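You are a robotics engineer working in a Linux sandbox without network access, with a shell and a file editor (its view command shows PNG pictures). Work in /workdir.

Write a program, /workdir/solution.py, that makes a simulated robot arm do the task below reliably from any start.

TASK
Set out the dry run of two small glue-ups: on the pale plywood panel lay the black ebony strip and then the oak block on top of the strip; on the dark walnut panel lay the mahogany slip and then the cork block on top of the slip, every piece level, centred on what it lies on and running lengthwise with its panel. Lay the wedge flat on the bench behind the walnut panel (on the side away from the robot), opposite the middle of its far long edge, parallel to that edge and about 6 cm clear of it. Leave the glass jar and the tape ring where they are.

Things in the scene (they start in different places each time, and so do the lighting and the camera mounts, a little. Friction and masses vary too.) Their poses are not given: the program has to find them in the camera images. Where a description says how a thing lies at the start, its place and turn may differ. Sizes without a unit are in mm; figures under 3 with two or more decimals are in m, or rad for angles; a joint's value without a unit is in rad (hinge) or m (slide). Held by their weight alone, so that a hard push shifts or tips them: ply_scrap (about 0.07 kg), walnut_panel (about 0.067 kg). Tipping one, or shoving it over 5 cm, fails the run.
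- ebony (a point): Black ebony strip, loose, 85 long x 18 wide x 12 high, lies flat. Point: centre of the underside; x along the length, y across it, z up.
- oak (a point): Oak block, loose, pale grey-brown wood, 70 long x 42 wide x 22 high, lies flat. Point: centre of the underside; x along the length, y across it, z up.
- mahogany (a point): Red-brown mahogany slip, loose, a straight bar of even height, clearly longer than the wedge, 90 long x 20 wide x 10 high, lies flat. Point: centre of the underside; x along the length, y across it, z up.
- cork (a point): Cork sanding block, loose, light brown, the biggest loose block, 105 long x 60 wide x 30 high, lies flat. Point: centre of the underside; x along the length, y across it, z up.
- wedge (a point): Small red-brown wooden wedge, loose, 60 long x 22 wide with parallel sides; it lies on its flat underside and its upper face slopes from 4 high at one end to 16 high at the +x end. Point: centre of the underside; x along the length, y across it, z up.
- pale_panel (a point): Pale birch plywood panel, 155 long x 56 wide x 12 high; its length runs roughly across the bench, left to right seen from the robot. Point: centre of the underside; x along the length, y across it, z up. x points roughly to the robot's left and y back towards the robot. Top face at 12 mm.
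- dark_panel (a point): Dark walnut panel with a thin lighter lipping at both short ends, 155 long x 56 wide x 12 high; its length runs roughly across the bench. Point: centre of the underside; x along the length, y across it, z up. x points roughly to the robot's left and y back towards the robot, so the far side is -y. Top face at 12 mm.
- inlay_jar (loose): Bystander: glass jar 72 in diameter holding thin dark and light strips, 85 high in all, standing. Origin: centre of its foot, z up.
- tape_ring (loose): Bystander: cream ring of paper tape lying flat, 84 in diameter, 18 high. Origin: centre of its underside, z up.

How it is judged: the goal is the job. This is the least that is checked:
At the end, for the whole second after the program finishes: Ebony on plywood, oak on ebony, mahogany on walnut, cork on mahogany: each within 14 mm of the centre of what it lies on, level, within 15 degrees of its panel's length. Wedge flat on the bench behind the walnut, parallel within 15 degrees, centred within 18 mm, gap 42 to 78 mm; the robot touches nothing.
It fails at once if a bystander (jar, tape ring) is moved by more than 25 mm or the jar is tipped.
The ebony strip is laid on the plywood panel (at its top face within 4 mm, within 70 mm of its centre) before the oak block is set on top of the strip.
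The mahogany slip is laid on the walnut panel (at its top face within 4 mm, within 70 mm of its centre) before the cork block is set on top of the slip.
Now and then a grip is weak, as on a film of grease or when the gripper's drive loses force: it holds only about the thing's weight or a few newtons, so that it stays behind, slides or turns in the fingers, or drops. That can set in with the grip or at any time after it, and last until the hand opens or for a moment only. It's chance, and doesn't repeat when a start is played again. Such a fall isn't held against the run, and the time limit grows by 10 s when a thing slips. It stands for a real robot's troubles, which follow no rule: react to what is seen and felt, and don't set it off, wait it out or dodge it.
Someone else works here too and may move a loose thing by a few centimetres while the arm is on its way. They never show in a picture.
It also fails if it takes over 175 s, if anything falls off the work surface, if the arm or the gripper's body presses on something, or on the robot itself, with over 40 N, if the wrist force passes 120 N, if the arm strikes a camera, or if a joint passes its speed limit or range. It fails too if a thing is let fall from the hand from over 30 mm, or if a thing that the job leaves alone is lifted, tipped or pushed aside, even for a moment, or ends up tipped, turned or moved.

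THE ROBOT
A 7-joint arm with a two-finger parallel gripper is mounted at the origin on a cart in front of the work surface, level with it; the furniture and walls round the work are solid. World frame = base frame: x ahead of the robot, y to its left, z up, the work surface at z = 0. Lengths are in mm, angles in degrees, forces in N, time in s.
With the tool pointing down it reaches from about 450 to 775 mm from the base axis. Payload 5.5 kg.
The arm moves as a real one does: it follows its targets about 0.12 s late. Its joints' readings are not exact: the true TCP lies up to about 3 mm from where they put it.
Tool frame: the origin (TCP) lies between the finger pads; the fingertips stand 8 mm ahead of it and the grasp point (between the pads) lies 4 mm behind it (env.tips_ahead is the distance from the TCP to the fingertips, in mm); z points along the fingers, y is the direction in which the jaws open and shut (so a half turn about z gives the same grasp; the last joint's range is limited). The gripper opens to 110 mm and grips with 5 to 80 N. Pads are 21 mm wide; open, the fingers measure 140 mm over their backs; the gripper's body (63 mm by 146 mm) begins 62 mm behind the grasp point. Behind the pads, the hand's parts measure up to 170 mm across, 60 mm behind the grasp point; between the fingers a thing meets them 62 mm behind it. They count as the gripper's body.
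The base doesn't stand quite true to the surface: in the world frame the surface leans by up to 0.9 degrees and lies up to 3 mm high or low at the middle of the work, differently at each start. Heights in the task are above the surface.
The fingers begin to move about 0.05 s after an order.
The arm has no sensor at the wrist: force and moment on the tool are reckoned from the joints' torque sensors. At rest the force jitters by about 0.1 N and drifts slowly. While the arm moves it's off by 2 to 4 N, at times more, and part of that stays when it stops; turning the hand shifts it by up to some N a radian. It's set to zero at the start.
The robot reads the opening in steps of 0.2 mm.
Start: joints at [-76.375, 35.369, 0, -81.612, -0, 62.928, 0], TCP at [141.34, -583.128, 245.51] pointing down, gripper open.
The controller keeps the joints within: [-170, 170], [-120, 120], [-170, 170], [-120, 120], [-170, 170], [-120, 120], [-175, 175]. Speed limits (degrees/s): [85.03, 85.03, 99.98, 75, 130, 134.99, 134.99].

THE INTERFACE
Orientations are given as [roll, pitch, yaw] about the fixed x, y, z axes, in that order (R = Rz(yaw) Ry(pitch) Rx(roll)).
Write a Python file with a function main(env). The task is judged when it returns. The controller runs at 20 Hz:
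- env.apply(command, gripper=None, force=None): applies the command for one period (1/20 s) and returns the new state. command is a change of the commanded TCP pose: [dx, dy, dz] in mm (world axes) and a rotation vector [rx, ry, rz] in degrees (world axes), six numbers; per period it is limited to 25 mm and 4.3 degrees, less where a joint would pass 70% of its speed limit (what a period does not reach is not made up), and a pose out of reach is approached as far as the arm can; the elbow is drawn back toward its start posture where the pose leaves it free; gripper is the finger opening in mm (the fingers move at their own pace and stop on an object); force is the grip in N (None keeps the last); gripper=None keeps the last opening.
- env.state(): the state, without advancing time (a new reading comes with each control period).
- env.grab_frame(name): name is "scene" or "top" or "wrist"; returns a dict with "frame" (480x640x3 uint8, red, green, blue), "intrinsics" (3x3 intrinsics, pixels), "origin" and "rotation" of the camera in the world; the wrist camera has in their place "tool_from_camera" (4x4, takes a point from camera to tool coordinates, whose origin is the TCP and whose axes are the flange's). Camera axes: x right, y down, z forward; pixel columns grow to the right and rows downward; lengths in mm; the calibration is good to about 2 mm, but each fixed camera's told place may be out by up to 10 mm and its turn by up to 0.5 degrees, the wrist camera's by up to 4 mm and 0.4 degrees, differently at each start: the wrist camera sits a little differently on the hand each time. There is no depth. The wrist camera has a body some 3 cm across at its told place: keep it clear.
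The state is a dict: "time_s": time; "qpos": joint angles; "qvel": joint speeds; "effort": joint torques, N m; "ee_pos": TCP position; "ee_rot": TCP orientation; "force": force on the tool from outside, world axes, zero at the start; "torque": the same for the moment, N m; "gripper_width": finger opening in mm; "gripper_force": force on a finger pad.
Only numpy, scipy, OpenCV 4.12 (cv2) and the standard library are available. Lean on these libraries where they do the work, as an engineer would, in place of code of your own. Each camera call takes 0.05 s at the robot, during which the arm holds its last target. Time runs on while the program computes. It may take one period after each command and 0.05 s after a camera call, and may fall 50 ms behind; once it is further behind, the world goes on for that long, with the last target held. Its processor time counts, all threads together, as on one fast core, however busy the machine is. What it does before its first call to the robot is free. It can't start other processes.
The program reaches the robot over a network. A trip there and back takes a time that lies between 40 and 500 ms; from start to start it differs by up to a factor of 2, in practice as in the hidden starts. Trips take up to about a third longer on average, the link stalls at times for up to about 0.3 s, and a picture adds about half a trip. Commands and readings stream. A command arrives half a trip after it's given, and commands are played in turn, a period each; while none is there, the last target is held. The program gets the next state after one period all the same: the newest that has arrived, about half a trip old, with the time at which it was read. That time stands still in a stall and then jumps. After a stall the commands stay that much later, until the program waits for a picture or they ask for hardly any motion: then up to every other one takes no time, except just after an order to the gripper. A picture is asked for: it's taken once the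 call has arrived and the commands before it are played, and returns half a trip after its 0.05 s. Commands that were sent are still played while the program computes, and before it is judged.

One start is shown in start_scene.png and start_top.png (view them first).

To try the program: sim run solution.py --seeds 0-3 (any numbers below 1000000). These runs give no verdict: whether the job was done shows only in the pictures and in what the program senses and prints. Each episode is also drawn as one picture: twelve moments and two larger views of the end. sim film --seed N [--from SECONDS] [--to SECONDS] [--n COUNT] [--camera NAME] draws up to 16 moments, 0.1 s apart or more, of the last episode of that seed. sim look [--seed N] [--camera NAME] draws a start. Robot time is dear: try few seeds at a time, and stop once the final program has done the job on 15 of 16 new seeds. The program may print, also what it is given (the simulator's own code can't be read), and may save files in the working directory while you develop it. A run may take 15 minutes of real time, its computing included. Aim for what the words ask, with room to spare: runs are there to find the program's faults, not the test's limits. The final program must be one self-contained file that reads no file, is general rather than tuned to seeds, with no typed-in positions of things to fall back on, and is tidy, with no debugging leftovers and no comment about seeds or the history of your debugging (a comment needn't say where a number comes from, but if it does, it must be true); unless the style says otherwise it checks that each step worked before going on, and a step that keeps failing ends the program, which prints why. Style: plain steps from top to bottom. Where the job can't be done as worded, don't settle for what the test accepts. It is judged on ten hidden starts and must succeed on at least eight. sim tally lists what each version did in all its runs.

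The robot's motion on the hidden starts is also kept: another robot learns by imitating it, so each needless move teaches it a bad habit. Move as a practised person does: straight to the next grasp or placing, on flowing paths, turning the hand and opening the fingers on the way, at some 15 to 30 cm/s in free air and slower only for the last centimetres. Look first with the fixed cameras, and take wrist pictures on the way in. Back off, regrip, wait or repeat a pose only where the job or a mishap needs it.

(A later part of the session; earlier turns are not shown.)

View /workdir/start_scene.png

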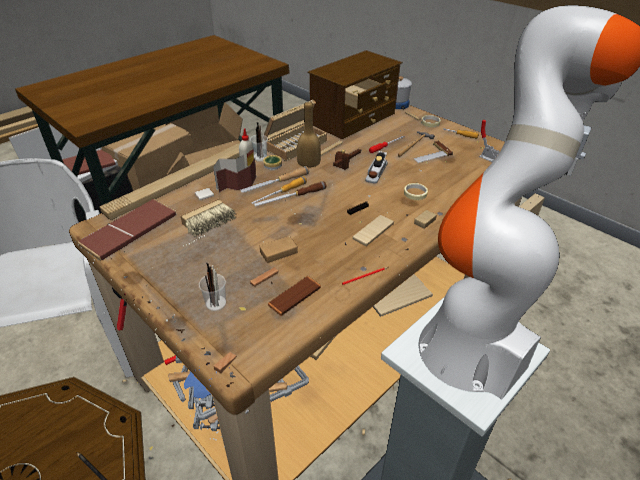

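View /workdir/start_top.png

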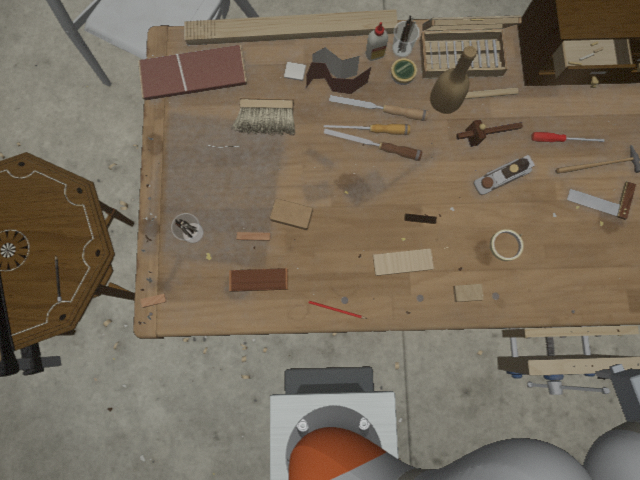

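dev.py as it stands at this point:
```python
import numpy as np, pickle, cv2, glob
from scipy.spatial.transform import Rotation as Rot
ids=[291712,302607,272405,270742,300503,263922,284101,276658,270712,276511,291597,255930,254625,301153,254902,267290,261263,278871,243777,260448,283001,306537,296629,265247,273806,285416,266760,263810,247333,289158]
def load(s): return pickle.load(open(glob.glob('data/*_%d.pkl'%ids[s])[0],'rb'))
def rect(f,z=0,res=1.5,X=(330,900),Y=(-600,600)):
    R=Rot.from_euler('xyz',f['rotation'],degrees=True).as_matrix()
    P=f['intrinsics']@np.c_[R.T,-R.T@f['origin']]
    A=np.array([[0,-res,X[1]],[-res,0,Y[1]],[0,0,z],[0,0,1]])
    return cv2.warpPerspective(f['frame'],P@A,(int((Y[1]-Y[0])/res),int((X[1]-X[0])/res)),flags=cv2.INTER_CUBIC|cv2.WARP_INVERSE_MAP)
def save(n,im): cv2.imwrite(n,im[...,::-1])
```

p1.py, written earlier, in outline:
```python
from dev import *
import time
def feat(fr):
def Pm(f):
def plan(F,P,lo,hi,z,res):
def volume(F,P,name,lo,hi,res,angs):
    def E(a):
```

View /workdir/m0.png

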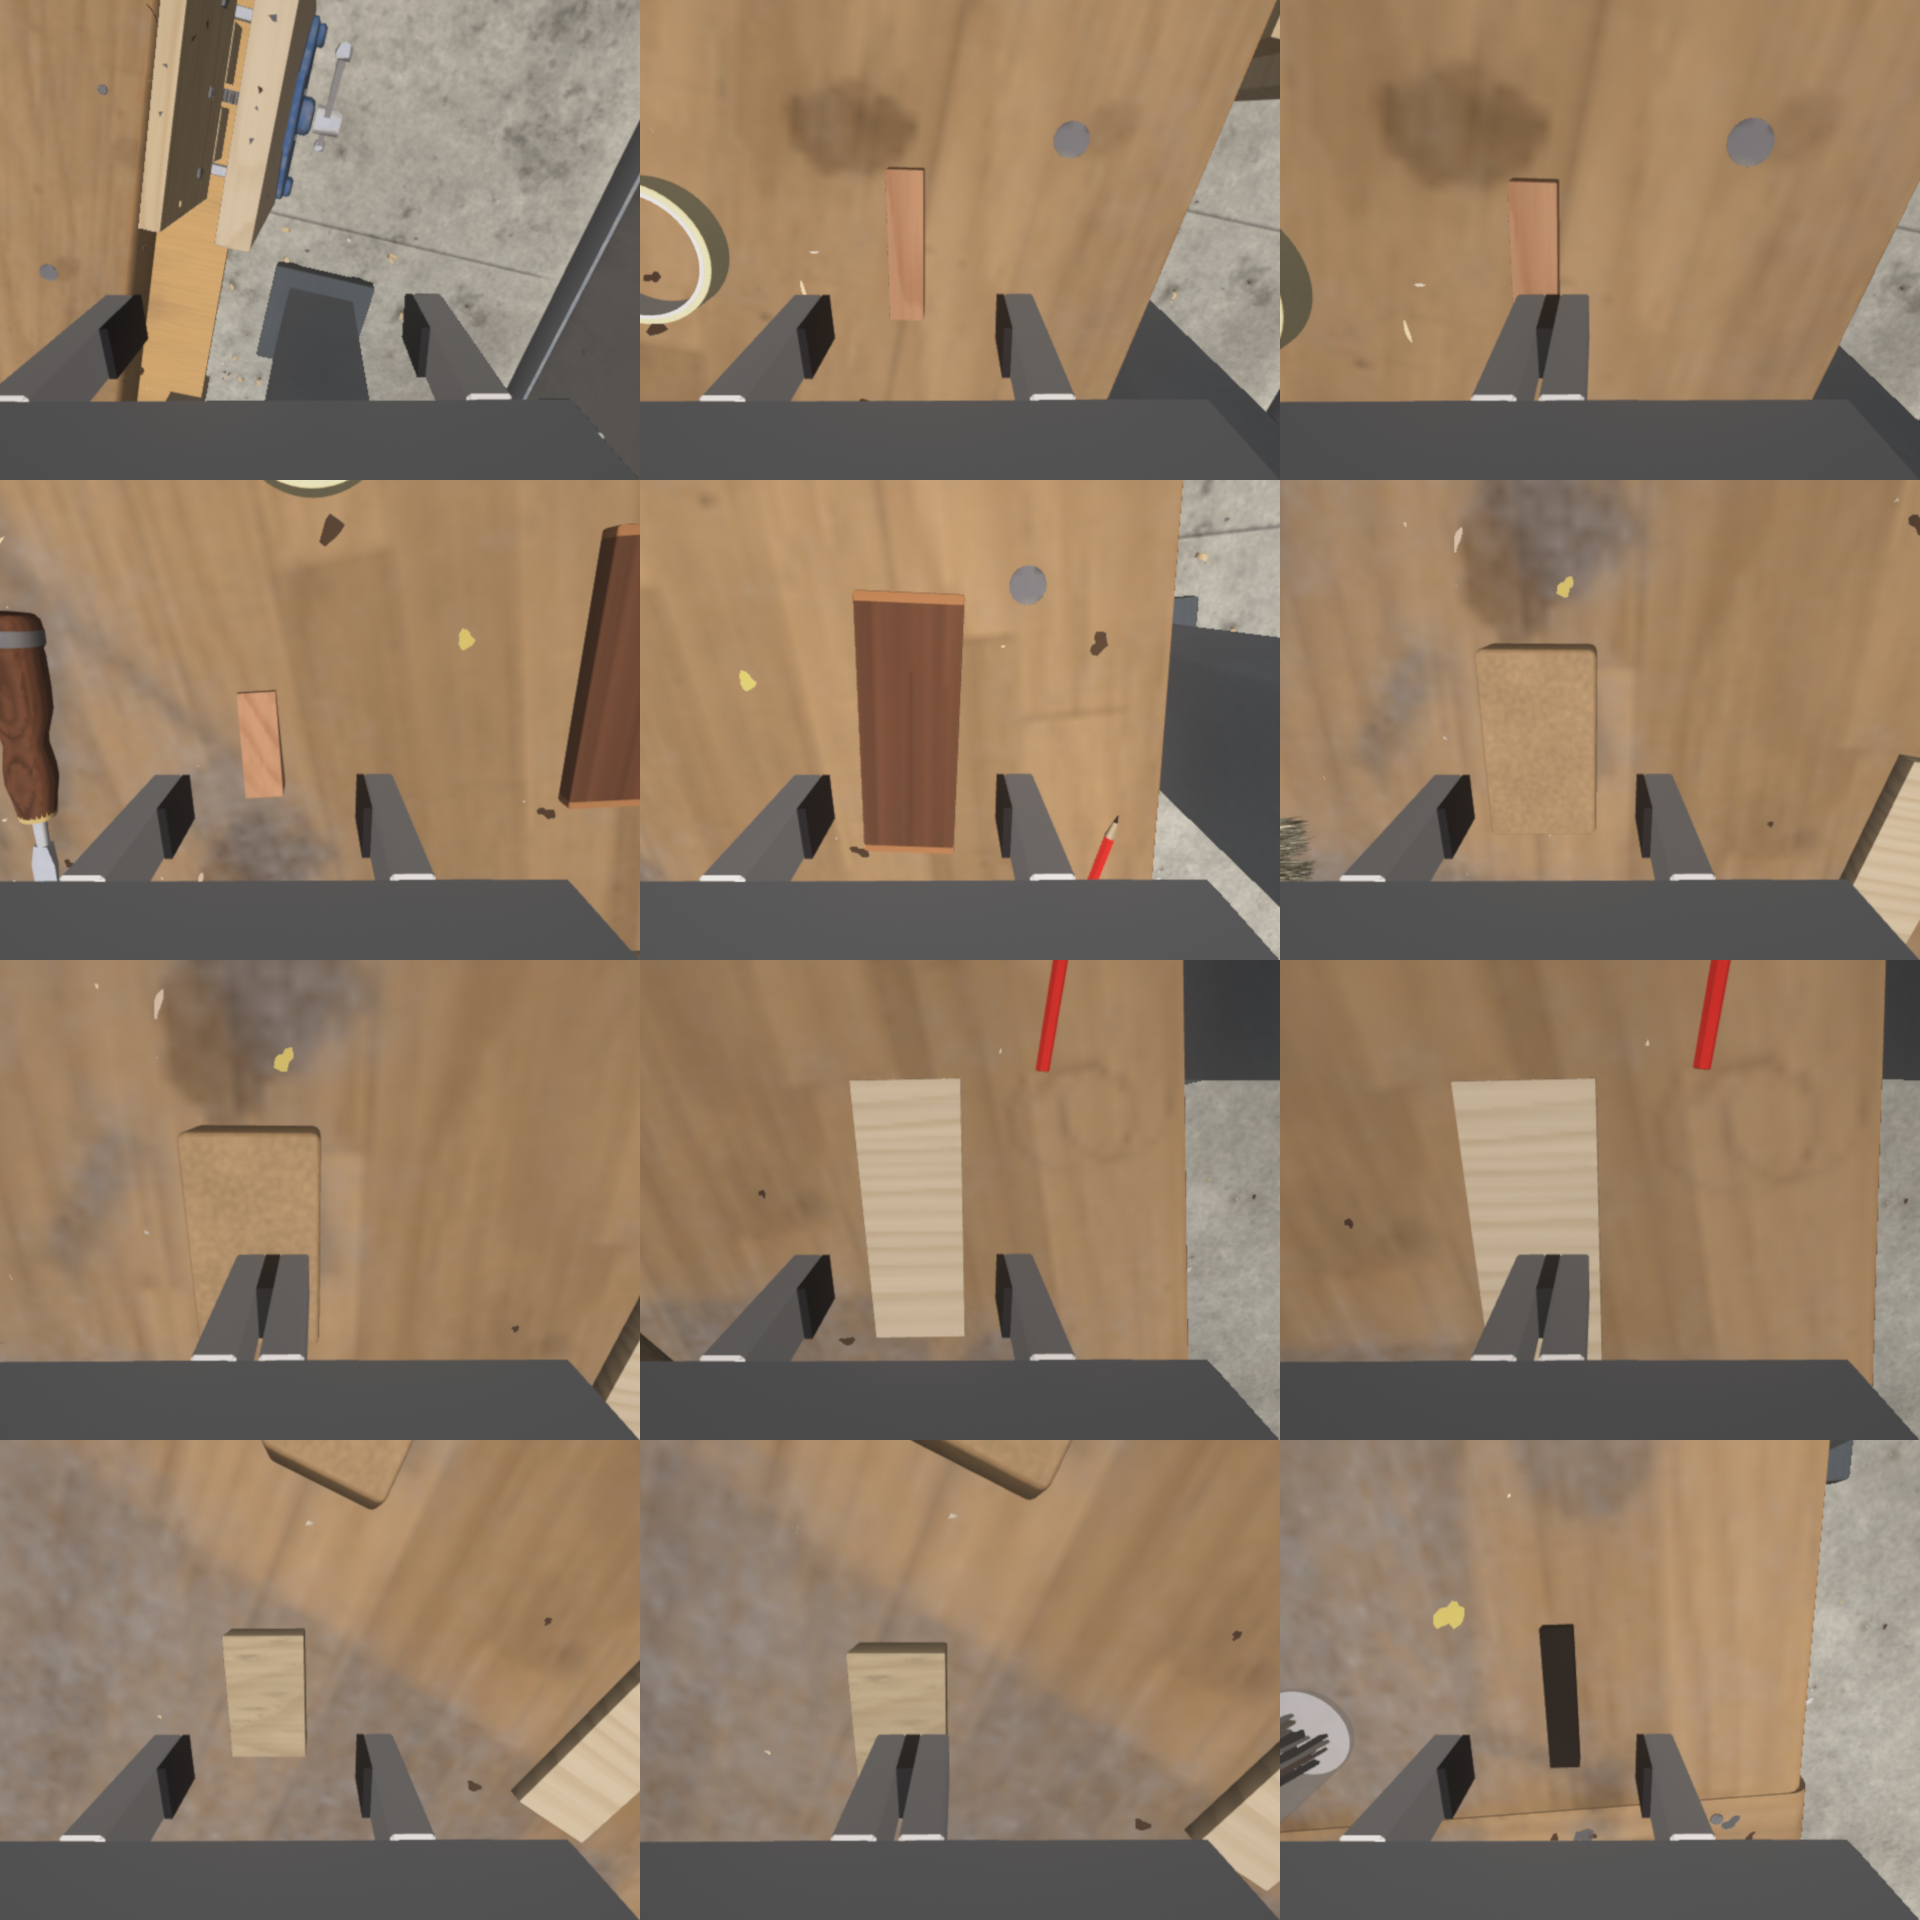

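```bash
cd /workdir; python3 -c "
from dev import *
from p1 import Pm
rows=[]
for sd in (4,5):
  log,pics=pickle.load(open('data/ex1_%d.pkl'%sd,'rb'))
  t,f,s,c=[p for p in pics if p[0]=='wedge'][0]
  print(f['tool_from_camera'].round(3),f['intrinsics'],s['gripper_width'])
  im=cv2.resize(cv2.convertScaleAbs(f['frame'][270:440,40:460],alpha=1.6),None,fx=4,fy=4,interpolation=cv2.INTER_CUBIC)
  T=np.linalg.inv(f['tool_from_camera']);w=s['gripper_width']/2
  for p in [(x,k*y,z) for x in(-10.5,10.5) for k in(-1,1) for y,z in((w,8),(w,-16),(w+15,8))]:
    q=f['intrinsics']@(T@[*p,1])[:3];q=(q[:2]/q[2]-[40,270]+.5)*4
    cv2.circle(im,tuple(int(v) for v in q),3,(0,255,0),-1)
  rows.append(im)
r=[]
for sd in (3,18,5):
  d=load(sd)
  r.append(np.vstack([cv2.resize(d['scene']['frame'][240:325,150:290],None,fx=4,fy=4,interpolation=cv2.INTER_CUBIC),cv2.resize(d['top']['frame'][180:265,100:240],None,fx=4,fy=4,interpolation=cv2.INTER_CUBIC)]))
  if sd==3:
    for i,c in enumerate(('scene','top')):
      for z in (0,85):
        for a in np.linspace(0,6.28,24):
          q=Pm(d[c])@[574+36*np.cos(a),328+36*np.sin(a),z,1];q=(q[:2]/q[2]-[(150,240),(100,180)][i]+.5)*4+[0,340*i]
          cv2.circle(r[-1],tuple(int(v) for v in q),1,(0,255,0),-1)
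rows.append(np.hstack(r))
save('m0.png',np.vstack(rows))
"
```

View /workdir/m0.png

```text
[[-0.00000e+00  9.49000e-01  3.15000e-01 -8.16730e+01]
 [-1.00000e+00 -0.00000e+00  1.00000e-03 -1.89570e+01]
 [ 1.00000e-03 -3.15000e-01  9.49000e-01 -1.30612e+02]
 [ 0.00000e+00  0.00000e+00  0.00000e+00  1.00000e+00]] [[372.69216623   0.         317.84453558]
 [  0.         372.69216623 240.00399032]
 [  0.           0.           1.        ]] 69.938
[[-0.00000e+00  9.49000e-01  3.15000e-01 -8.16750e+01]
 [-1.00000e+00 -0.00000e+00  1.00000e-03 -1.89560e+01]
 [ 1.00000e-03 -3.15000e-01  9.49000e-01 -1.30611e+02]
 [ 0.00000e+00  0.00000e+00  0.00000e+00  1.00000e+00]] [[372.69216623   0.         317.84453558]
 [  0.         372.69216623 240.00399032]
 [  0.           0.           1.        ]] 69.938
```

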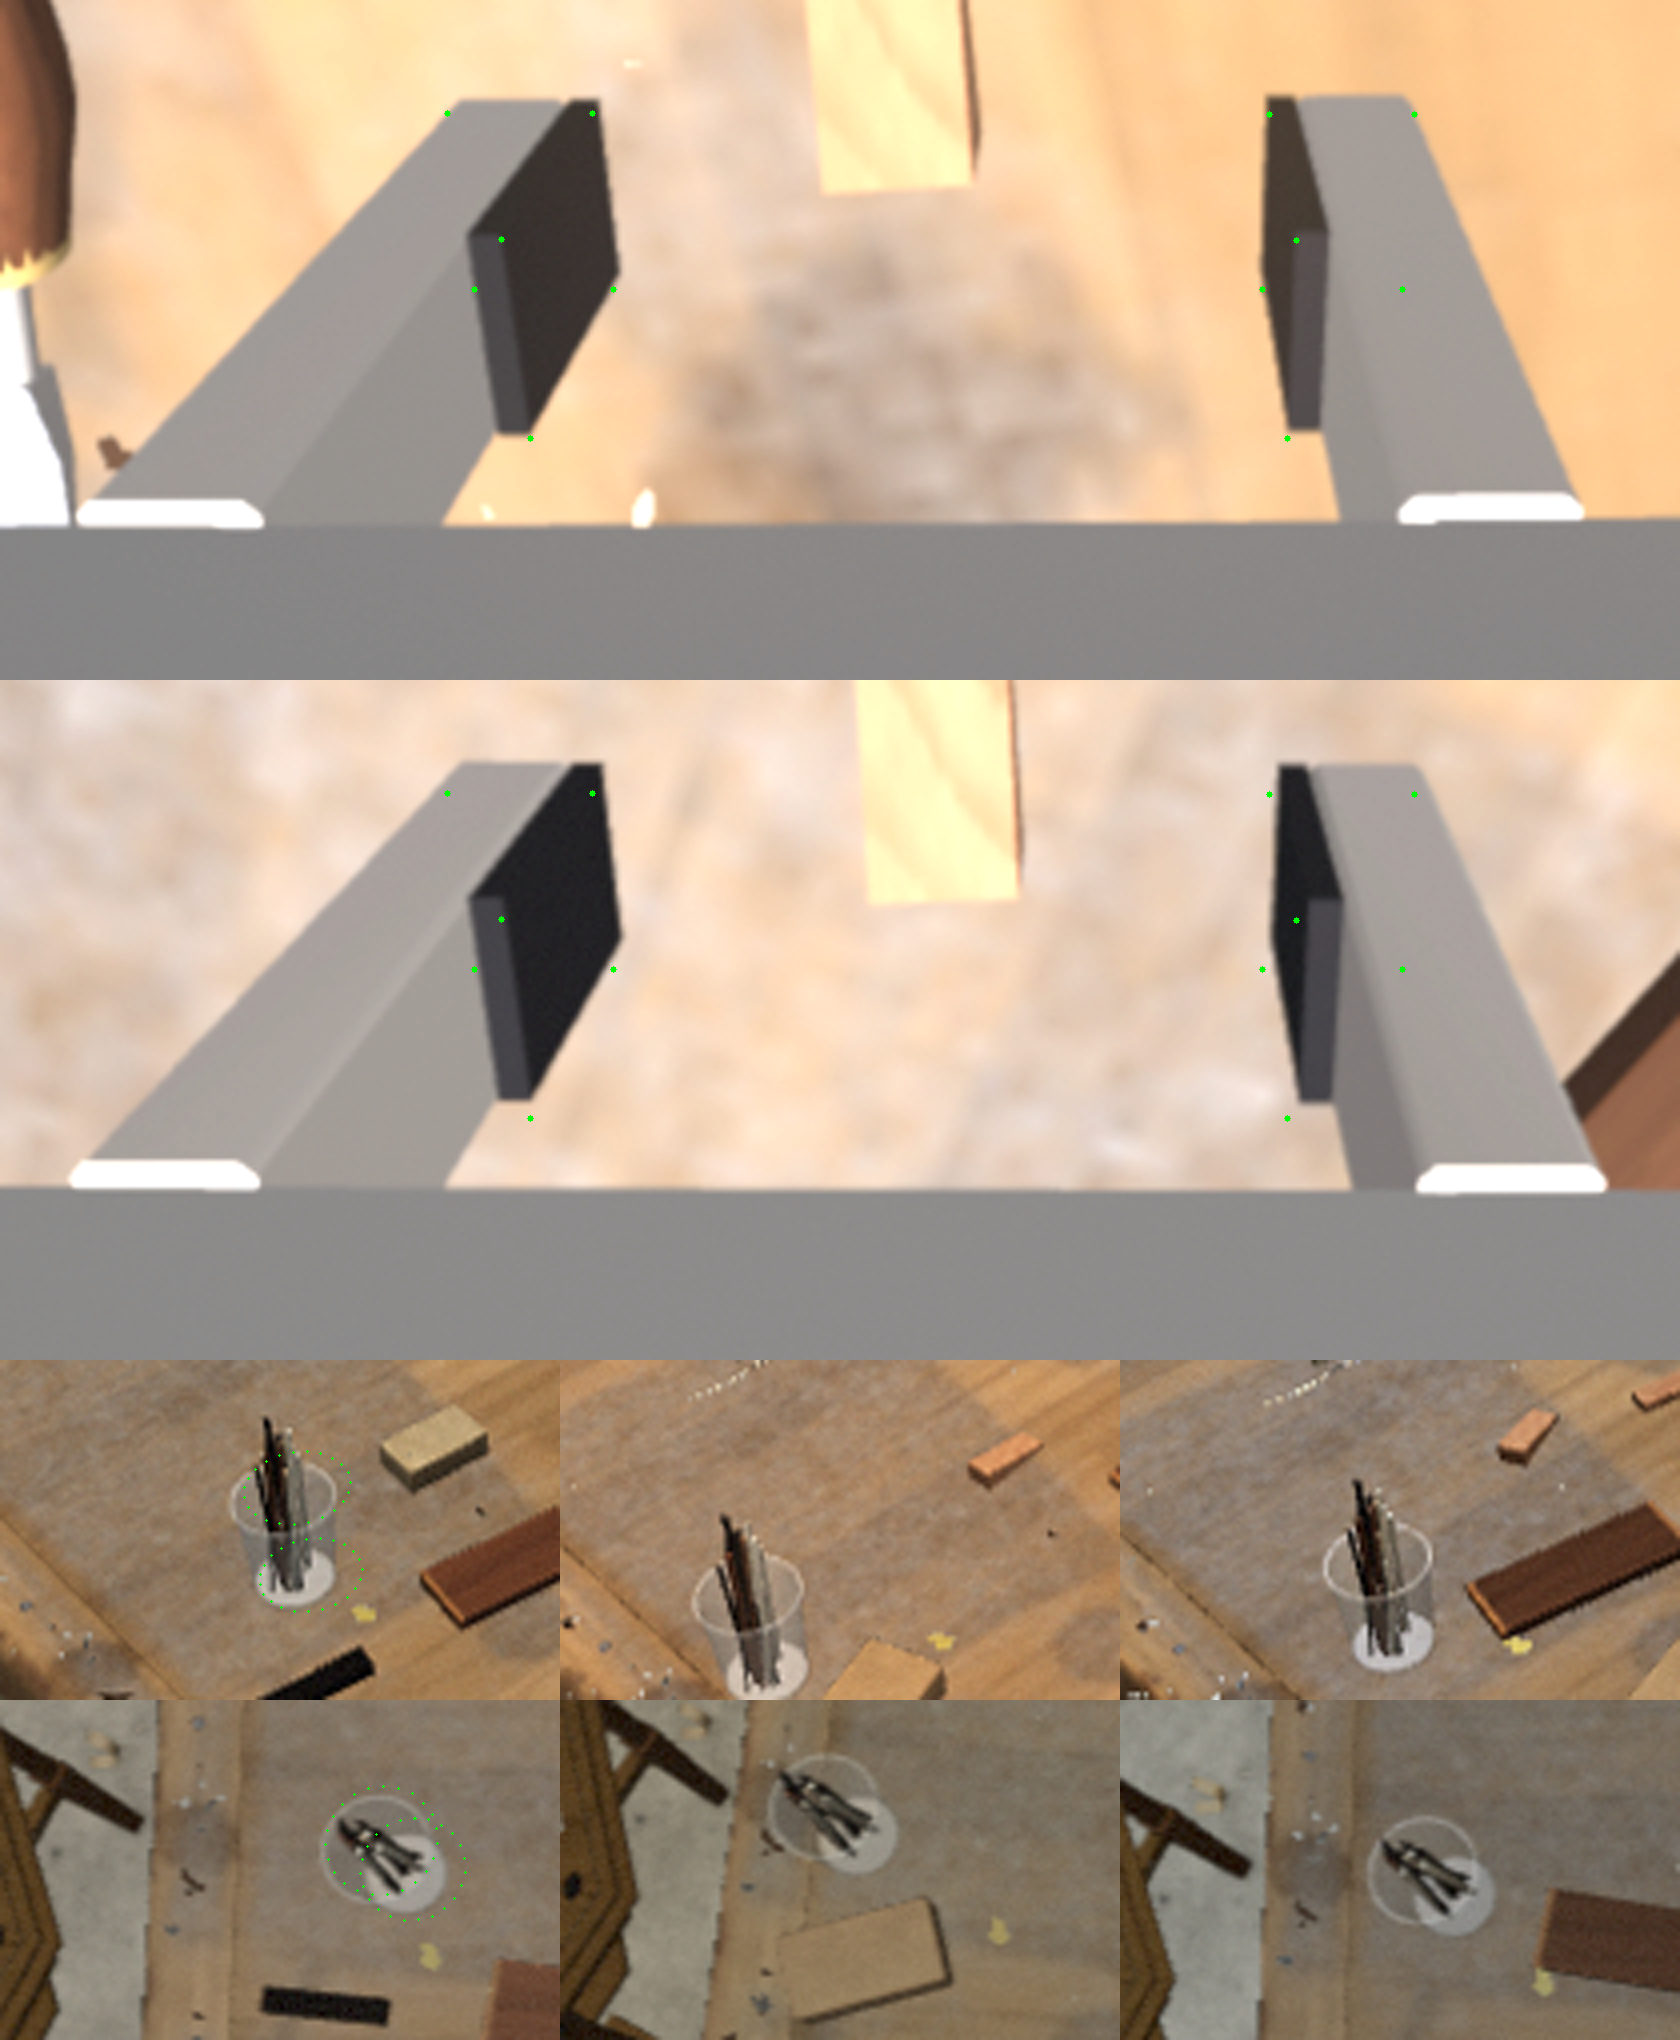

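```bash
cd /workdir; cat > part1.py <<'E'
"""Sets out two dry glue-ups and a wedge on the bench.

The fixed cameras find every thing roughly.  The wrist camera, calibrated on the
finger pads, then measures each one on the way in by fitting its edges; the known
size gives the height as well, so the stiff arm never has to feel for the bench.
Lengths are in mm and angles in degrees.  A pose is a 4x4 matrix.
"""
import itertools
from collections import namedtuple

import cv2
import numpy as np
from scipy.ndimage import convolve1d
from scipy.spatial.transform import Rotation

cv2.setNumThreads(1)

# `rise` is how much higher the +x end is than the middle.  `tone` is the top face's
# (brightness, red over green, green over blue) as log ratios to the bench's.
Shape = namedtuple("Shape", "length width height rise tone")
SHAPES = {
    "pale_panel": Shape(155, 56, 12, 0, (0.31, -0.09, -0.10)),
    "dark_panel": Shape(155, 56, 12, 0, (-0.53, 0.18, 0.01)),
    "ebony": Shape(85, 18, 12, 0, (-1.15, -0.06, -0.16)),
    "mahogany": Shape(90, 20, 10, 0, (0.05, 0.07, -0.01)),
    "wedge": Shape(60, 22, 10, 6, (0.11, 0.06, -0.02)),
    "oak": Shape(70, 42, 22, 0, (0.18, -0.08, -0.07)),
    "cork": Shape(105, 60, 30, 0, (0.07, -0.01, -0.01)),
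}
Round = namedtuple("Round", "radius rim_radius rim_height height")
ROUNDS = {"tape_ring": Round(42, 39, 18, 18),
          "inlay_jar": Round(36, 35.5, 85, 150)}     # the strips stand out of the jar
SUPPORT = {"ebony": "pale_panel", "oak": "ebony", "mahogany": "dark_panel", "cork": "mahogany"}
WEDGE_GAP = 60

WORK_AREA = np.array([(310.0, -600.0), (780.0, 520.0)])
REACH = (425, 780)
TIPS = 8                 # fingertips ahead of the TCP
PAD = (21, 3, 24)        # a pad's size along the tool's x, y and z
FINGER_THICKNESS = 15
BODY = (63, 150)         # the gripper's body along the tool's x and y
BODY_BEHIND = 64         # where it begins behind the TCP


class Failure(Exception):
    """A step that cannot be made to work."""


# ---------------------------------------------------------------- geometry

def pose(xyz=(0, 0, 0), rpy=(0, 0, 0)):
    matrix = np.eye(4)
    matrix[:3, :3] = Rotation.from_euler("xyz", rpy, degrees=True).as_matrix()
    matrix[:3, 3] = xyz
    return matrix


def transform(matrix, points):
    return np.asarray(points) @ matrix[:3, :3].T + matrix[:3, 3]


def heading(matrix):
    return np.degrees(np.arctan2(matrix[1, 0], matrix[0, 0]))


def tilt(matrix):
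    return np.degrees(np.arccos(min(1.0, abs(matrix[2, 2]))))


def off_line(angle):
    """The angle between two undirected lines, in [-90, 90)."""
    return (angle + 90) % 180 - 90


def box(low, high):
    """A box's eight corners; bits 2, 1 and 0 of the index choose the x, y and z side."""
    return np.array(list(itertools.product(*zip(low, high))), float)


def corners(shape):
    points = box((-shape.length / 2, -shape.width / 2, 0),
                 (shape.length / 2, shape.width / 2, shape.height))
    points[1::2, 2] += shape.rise * np.sign(points[1::2, 0])
    return points


FACES = np.array([(0, 1, 3, 2), (4, 6, 7, 5), (0, 4, 5, 1), (2, 3, 7, 6), (0, 2, 6, 4), (1, 5, 7, 3)])


def visible_edges(solid, eye, outline_only):
    """The end points of those edges of a box that can be seen from `eye`."""
    a, b, c = (solid[FACES[:, i]] for i in range(3))
    facing = FACES[np.sum(np.cross(b - a, c - b) * (eye - a), axis=1) > 0]
    pairs = np.sort(np.stack([facing, np.roll(facing, 1, axis=1)], -1).reshape(-1, 2))
    pairs, count = np.unique(pairs, axis=0, return_counts=True)
    return solid[pairs[count == 1] if outline_only else pairs]


# ---------------------------------------------------------------- pictures

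TONE = np.float32([(1 / 3, 1 / 3, 1 / 3), (1, -1, 0), (0, 1, -1)])
CONTRAST = np.float32([1, 2.5, 1.2])     # weights of the tone channels in an edge
SUM = np.ones((1, 3), np.float32)


class View:
    """A picture, where it was taken from and which of its pixels are not hidden."""

    def __init__(self, shot, camera):
        self.rgb = shot["frame"].astype(np.float32)
        self.tone = cv2.transform(cv2.log(self.rgb + 12), TONE)
        self.intrinsics = shot["intrinsics"]
        self.camera = camera
        self.clear = np.zeros(self.rgb.shape[:2], np.uint8)
        self.clear[4:-4, 4:-4] = 1

    def projection(self):
        return self.intrinsics @ np.linalg.inv(self.camera)[:3]

    def project(self, points):
        matrix = self.projection()
        image = points @ matrix[:, :3].T + matrix[:, 3]
        return image[..., :2] / image[..., 2:]

    def hide(self, points):
        """Marks the pixels behind a convex solid as hidden."""
        hull = cv2.convexHull(np.int32(np.rint(self.project(points))))
        cv2.fillConvexPoly(self.clear, hull, 0)
        cv2.polylines(self.clear, [hull], True, 0, 7)

    def plan(self, area, z, step):
        """Tone and visibility on a level grid at height z: columns along x, rows along y."""
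        grid = np.array([(step, 0, area[0][0]), (0, step, area[0][1]), (0, 0, z), (0, 0, 1)])
        size = tuple(int(n) for n in np.rint((area[1] - area[0]) / step))
        return [cv2.warpPerspective(image, self.projection() @ grid, size,
                                    flags=cv2.INTER_LINEAR | cv2.WARP_INVERSE_MAP)
                for image in (self.tone, self.clear)]


def around(centre, span):
    return np.array([centre[:2] - span, centre[:2] + span], float)


def outline_scores(view, shape, area, base, headings, step):
    """How well a top face matches in outline and tone, for each heading, y and x of a grid."""
    rim = int(np.hypot(shape.length, shape.width) / 2 / step) + 2
    tone, clear = view.plan(area + [[-rim * step], [rim * step]], base + shape.height, step)
    hidden = cv2.erode(clear, np.ones((3, 3))) == 0
    tone = cv2.GaussianBlur(tone, (0, 0), 0.7)
    gx, gy = (cv2.Sobel(tone, -1, *axis, scale=0.25) * CONTRAST for axis in ((1, 0), (0, 1)))
    xx, xy, yy = (cv2.transform(g, SUM) for g in (gx * gx, gx * gy, gy * gy))
    spread = np.float32([0.15, 0.04, 0.07]) + 0.2 * np.float32([1.5, 1, 1]) * np.abs(np.float32(shape.tone)) \
        + np.float32(0.05 * abs(shape.tone[0]))
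    likeness = 1 / (1 + cv2.transform(((tone - np.float32(shape.tone)) / spread) ** 2, SUM) / 2)
    likeness[hidden] = 0.45
    likeness = cv2.blur(likeness, (3, 3))
    rows, columns = np.array(hidden.shape) - 2 * rim

    def edges_across(normal):
        c, s = np.float32(normal)
        energy = c * c * xx + 2 * c * s * xy + s * s * yy
        strength = np.maximum(2 * energy - xx - yy, 0) / (energy + np.float32(0.09 ** 2))
        strength[hidden] = 0.1
        return strength

    def mean_at(image, offsets):
        cells = np.rint(offsets / step).astype(int) + rim
        return sum(image[y:y + rows, x:x + columns] for x, y in cells) / len(cells)

    scores = []
    for angle in np.radians(headings):
        u, v = np.array([(np.cos(angle), np.sin(angle)), (-np.sin(angle), np.cos(angle))])
        along = np.outer(np.linspace(-0.44, 0.44, 8) * shape.length, u)
        across = np.outer(np.linspace(-0.35, 0.35, 4) * shape.width, v)
        sides, ends = edges_across(v), edges_across(u)
        outline = sum(np.sqrt(mean_at(sides, along + k * shape.width / 2 * v) + 0.02)
                      + np.sqrt(mean_at(ends, across + k * shape.length / 2 * u) + 0.02)
                      for k in (-1, 1)) / 4
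        inside = 0.95 * along + np.outer([1, -1] * 4, v) * max(shape.width / 2 - 5, 0)
        scores.append(outline * mean_at(likeness, inside))
    return np.array(scores)


def search(views, shape, area, base, taken=(), headings=np.arange(0, 180, 6), step=2.5):
    """The best level pose of a shape in an area, off the `taken` outlines, and its score.

    The first view gives the place; any others, less exactly aligned, only vote.
    """
    scores = outline_scores(views[0], shape, area, base, headings, step)
    for view in views[1:]:
        votes = outline_scores(view, shape, area, base, headings, step)
        scores += [cv2.dilate(layer, np.ones((5, 5))) for layer in votes]
    best = scores.max(axis=0)
    y, x = np.indices(best.shape) * step + area[0][::-1, None, None]
    best[np.hypot(x, y) > REACH[1]] = 0
    for outline in taken:
        cv2.fillConvexPoly(best, np.int32((outline - area[0]) / step), 0)
    cell = np.unravel_index(best.argmax(), best.shape)
    angle = headings[scores[:, cell[0], cell[1]].argmax()]
    return pose((x[cell], y[cell], base), (0, 0, angle)), best[cell] / len(views)


def search_round(views, shape, area, base, step=2.0):
    """The centre of a thin bright rim, and its score."""
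    rim = int(shape.radius / step) + 2
    y, x = np.mgrid[-rim:rim + 1, -rim:rim + 1] * step
    circle = np.float32(np.exp(-0.5 * ((np.hypot(x, y) - shape.rim_radius) / step) ** 2))
    scores = 0
    for order, view in enumerate(views):
        tone, clear = view.plan(area + [[-rim * step], [rim * step]], base + shape.rim_height, step)
        pale = tone[..., 0] - tone[..., 1] - tone[..., 2]
        ridge = np.clip(cv2.morphologyEx(pale, cv2.MORPH_TOPHAT, np.ones((7, 7))), 0, 0.5) * clear
        score = cv2.filter2D(ridge, -1, circle / circle.sum())
        score -= cv2.blur(ridge, (2 * rim, 2 * rim))
        scores = scores + (cv2.dilate(score, np.ones((7, 7))) if order else score)[rim:-rim, rim:-rim]
    _, score, _, cell = cv2.minMaxLoc(scores)
    return pose((*(area[0] + np.array(cell) * step), base)), score / len(views)


def nearest_edges(view, pixels, normals, reach):
    """For each pixel the distance along its normal to a near, strong edge, and that edge's weight."""
    offsets = np.arange(-reach - 2, reach + 2.1, 0.5)
    profile = 0
    for aside in (-1.5, 0, 1.5):
        line = (pixels + aside * normals[:, ::-1] * (1, -1))[:, None] + offsets[:, None] * normals[:, None]
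        profile = profile + cv2.remap(view.rgb, np.float32(line), None, cv2.INTER_LINEAR) / 3
    change = cv2.transform(profile[:, 3:] - profile[:, :-3], TONE) * CONTRAST
    change = np.linalg.norm(change, axis=2) / (profile.mean(axis=(1, 2))[:, None] + 12)
    before, here, after = change[:, :-2], change[:, 1:-1], change[:, 2:]
    offsets = offsets[1:-4] + 0.75
    weight = here ** 2 / (here ** 2 + 0.06 ** 2) * ((here >= before) & (here > after))
    pick = np.arange(len(pixels)), np.argmax(weight * np.exp(-0.5 * (offsets / reach) ** 2), axis=1)
    bend = np.minimum(before[pick] - 2 * here[pick] + after[pick], -1e-6)
    return offsets[pick[1]] + np.clip(0.25 * (before[pick] - after[pick]) / bend, -0.5, 0.5), weight[pick]


Fit = namedtuple("Fit", "pose quality seen")


def fit_edges(view, solids, start, doubt, reaches=(8, 5, 3, 2, 2), outline_only=False):
    """Moves boxes from the pose `start` until their edges lie on the picture's.

    `doubt` is the uncertainty of `start` along and about its own axes.  The result has the
    share of the unhidden edge points that met an edge and the share that was unhidden.
    """
    current, moved, quality, seen = start, np.zeros(6), 0.0, 0.0
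    prior = np.diag(1 / np.square(doubt))
    for reach in reaches:
        eye = transform(np.linalg.inv(current), view.camera[:3, 3])
        edges = np.vstack([visible_edges(solid, eye, outline_only) for solid in solids])
        ends = view.project(transform(current, edges))
        points, normals = [], []
        for (a, b), span in zip(edges, ends[:, 1] - ends[:, 0]):
            size = np.linalg.norm(span)
            if size > 7:
                count = int(np.clip(size / 5, 2, 16))
                points.append(a + np.outer(np.linspace(3 / size, 1 - 3 / size, count), b - a))
                normals.append(np.tile((span[1] / size, -span[0] / size), (count, 1)))
        points, normals = np.vstack(points), np.vstack(normals)
        pixels = view.project(transform(current, points))
        usable = cv2.remap(view.clear, np.float32(pixels[None]), None, cv2.INTER_NEAREST)[0] > 0
        if usable.sum() < 8:
            return Fit(start, 0.0, 0.0)
        points, normals, pixels = points[usable], normals[usable], pixels[usable]
        gaps, strength = nearest_edges(view, pixels, normals, reach)
        nudged = np.array([transform(current @ nudge, points) for nudge in NUDGES])
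        slopes = np.sum((view.project(nudged) - pixels) * normals, axis=2).T / NUDGE
        change = np.zeros(6)
        for _ in range(4):
            weight = strength / (1 + ((gaps - slopes @ change) / (0.25 * reach)) ** 2)
            change = np.linalg.solve(slopes.T * weight @ slopes + prior,
                                     slopes.T * weight @ gaps - prior @ moved)
        moved += change
        current = start @ pose(moved[:3], moved[3:])
        quality = np.mean(strength * np.exp(-0.5 * (gaps - slopes @ change) ** 2))
        seen = usable.mean()
    return Fit(current, quality, seen)


NUDGE = 0.01
NUDGES = [pose(row[:3], row[3:]) for row in NUDGE * np.eye(6)]


def pads(opening):
    return [box((-PAD[0] / 2, y, TIPS - PAD[2]), (PAD[0] / 2, y + PAD[1], TIPS))
            for y in (opening / 2, -opening / 2 - PAD[1])]


def calibrate_mount(shot, opening):
    """The wrist camera's pose on the hand, corrected by where it sees the finger pads."""
    told = shot["tool_from_camera"]
    view = View(shot, told)
    starts = [pose((x, y, 0)) for x in (-3, 0, 3) for y in (-2.5, 0, 2.5)]
    rough = [fit_edges(view, pads(opening), start, (4, 4, 4, 0.01, 0.01, 0.3), (6, 3), True) for start in starts]
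    start = max(rough, key=lambda fit: fit.quality).pose
    fit = fit_edges(view, pads(opening), start, (4, 4, 4, 0.1, 0.1, 0.3), (3, 2, 2), True)
    return np.linalg.inv(fit.pose) @ told, fit.quality
E
cat > t1.py <<'E'
from dev import *
import part1 as S, time
from part1 import *
np.set_printoptions(precision=2,suppress=True,linewidth=200)
truth={4:dict(mahogany=23.85,cork=41.0,pale=24.2,oak=32.85),5:dict(oak=27.1,pale=17.2,mahogany=19.0,cork=41.9)}
poses=pickle.load(open('poses.pkl','rb'))
D={sd:pickle.load(open('data/ex1_%d.pkl'%sd,'rb'))[1] for sd in(4,5)}
for sd in D:
  for t,f,s,c in D[sd]:
    if 'low' in t or t[-1]=='2':continue
    t0=time.process_time();M,q=calibrate_mount(f,s['gripper_width']);t0=time.process_time()-t0
    line='%d %-9s %s q%.2f %.3f'%(sd,t,M[:3,3]-f['tool_from_camera'][:3,3],q,t0)
    if t!='start':
      tool=pose(s['ee_pos'],s['ee_rot']);v=View(f,tool@M)
      sh=SHAPES.get(t) or SHAPES[t+'_panel']
      w=s['gripper_width']/2
      for k in(-1,1): v.hide(transform(tool,box((-11,k*w,-66),(11,k*(w+16),8))))
      v.hide(transform(tool,box((-32,-75,-90),(32,75,-64))))
      v.tone-=np.median(v.tone[v.clear>0],0)
      t0=time.process_time()
      p,sc=search([v],sh,around(c,60),0,step=2)
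      t1=time.process_time()
      fits=[fit_edges(v,[corners(sh)],p@pose(rpy=(0,0,a)),(5,5,8,.3,.3,5)) for a in ((0,180) if sh.rise else (0,))]
      for ft in fits: line+=' | sc%.2f %s %.1f q%.2f seen%.2f'%(sc,ft.pose[:3,3],heading(ft.pose),ft.quality,ft.seen)
      if t in truth[sd]: line+=' ERR %.2f'%(ft.pose[2,3]+sh.height-truth[sd][t]+8)
      line+=' t %.3f %.3f'%(t1-t0,time.process_time()-t1)
    print(line)
# pad size scan
for dim,vals in((0,(20,20.5,21,21.5,22)),(1,(2.6,3,3.4)),(2,(23,24,25,26,27))):
  for val in vals:
    P=[21,3,24];P[dim]=val;S.PAD=P
    r=[calibrate_mount(f,s['gripper_width']) for sd in D for t,f,s,c in D[sd] if t in('wedge','oak')]
    print(P,np.mean([a[1] for a in r]).round(3),r[0][0][:3,3],r[2][0][:3,3])
E
OMP_NUM_THREADS=1 python3 t1.py
```

```text
4 start     [ 0.8  -0.63 -0.04] q0.77 0.029
4 mahogany  [ 0.62 -0.39 -0.17] q0.82 0.024 | sc0.78 [ 464.94 -362.46    2.42] 100.1 q0.91 seen1.00 ERR -3.43 t 0.009 0.005
4 wedge     [ 0.63 -0.39 -0.16] q0.82 0.024 | sc0.73 [ 673.91 -168.32    2.45] 81.4 q0.93 seen1.00 | sc0.73 [ 674.38 -167.05    1.14] -101.3 q0.58 seen1.00 t 0.008 0.009
4 dark      [ 0.63 -0.4  -0.17] q0.82 0.023 | sc0.63 [ 458.55 -166.73    1.77] 81.4 q0.95 seen0.70 t 0.010 0.004
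4 cork      [ 0.62 -0.4  -0.16] q0.81 0.024 | sc0.60 [699.04  28.56  -3.58] 89.4 q0.65 seen1.00 ERR -6.58 t 0.009 0.006
4 pale      [ 0.62 -0.39 -0.15] q0.81 0.023 | sc0.73 [468.72 121.19   1.19] 78.9 q0.93 seen0.75 ERR -3.01 t 0.011 0.005
4 oak       [ 0.62 -0.4  -0.15] q0.81 0.025 | sc0.60 [683.98 189.44  -0.36] 113.9 q0.87 seen1.00 ERR -3.21 t 0.008 0.006
4 ebony     [ 0.63 -0.4  -0.17] q0.81 0.022 | sc0.72 [454.18 374.58   5.16] 85.3 q0.78 seen1.00 t 0.008 0.005
5 start     [2.8  1.01 1.19] q0.77 0.025
5 oak       [2.72 0.98 1.05] q0.82 0.024 | sc0.84 [ 545.11 -262.1     5.66] 80.4 q0.51 seen1.00 ERR 8.56 t 0.008 0.005
5 pale      [2.72 0.98 1.04] q0.82 0.021 | sc0.72 [ 393.31 -225.44   -5.77] 84.1 q0.93 seen0.72 ERR -2.97 t 0.011 0.005
5 ebony     [2.72 0.98 1.04] q0.82 0.024 | sc0.82 [ 686.93 -177.57   -0.23] 94.7 q0.77 seen1.00 t 0.008 0.005
5 mahogany  [2.72 0.99 1.05] q0.82 0.023 | sc0.79 [635.16  51.23  -0.75] 77.5 q0.87 seen1.00 ERR -1.75 t 0.009 0.006
5 wedge     [2.7  0.99 1.04] q0.82 0.026 | sc0.60 [679.21 183.83   1.53] 116.0 q0.83 seen1.00 | sc0.60 [679.02 185.11  -0.74] -66.7 q0.57 seen1.00 t 0.007 0.010
5 dark      [2.71 0.98 1.05] q0.82 0.022 | sc0.72 [533.28 253.24  -0.45] 76.9 q0.90 seen0.72 t 0.010 0.005
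5 cork      [2.72 0.99 1.04] q0.82 0.025 | sc0.33 [375.12 294.66  -3.04] 105.1 q0.50 seen0.79 ERR -6.94 t 0.009 0.005
[20, 3, 24] 0.753 [ -81.36  -19.22 -130.67] [ -79.03  -18.03 -129.49]
[20.5, 3, 24] 0.798 [ -81.09  -19.29 -130.69] [ -78.82  -18.13 -129.55]
[21, 3, 24] 0.818 [ -81.05  -19.35 -130.77] [ -78.95  -17.97 -129.56]
[21.5, 3, 24] 0.794 [ -80.9   -19.4  -130.86] [ -78.79  -18.   -129.62]
[22, 3, 24] 0.768 [ -80.59  -19.43 -130.86] [ -78.48  -17.98 -129.61]
[21, 2.6, 24] 0.79 [ -80.45  -19.14 -129.7 ] [ -78.35  -17.84 -128.55]
[21, 3, 24] 0.818 [ -81.05  -19.35 -130.77] [ -78.95  -17.97 -129.56]
[21, 3.4, 24] 0.792 [ -81.85  -19.26 -131.87] [ -79.75  -18.02 -130.6 ]
[21, 3, 23] 0.791 [ -81.04  -19.36 -129.74] [ -78.98  -17.97 -128.55]
[21, 3, 24] 0.818 [ -81.05  -19.35 -130.77] [ -78.95  -17.97 -129.56]
[21, 3, 25] 0.893 [ -81.04  -19.34 -131.78] [ -78.94  -17.97 -130.55]
[21, 3, 26] 0.971 [ -81.    -19.37 -132.74] [ -78.92  -17.93 -131.48]
[21, 3, 27] 0.948 [ -81.06  -19.28 -133.59] [ -78.96  -17.87 -132.38]
```

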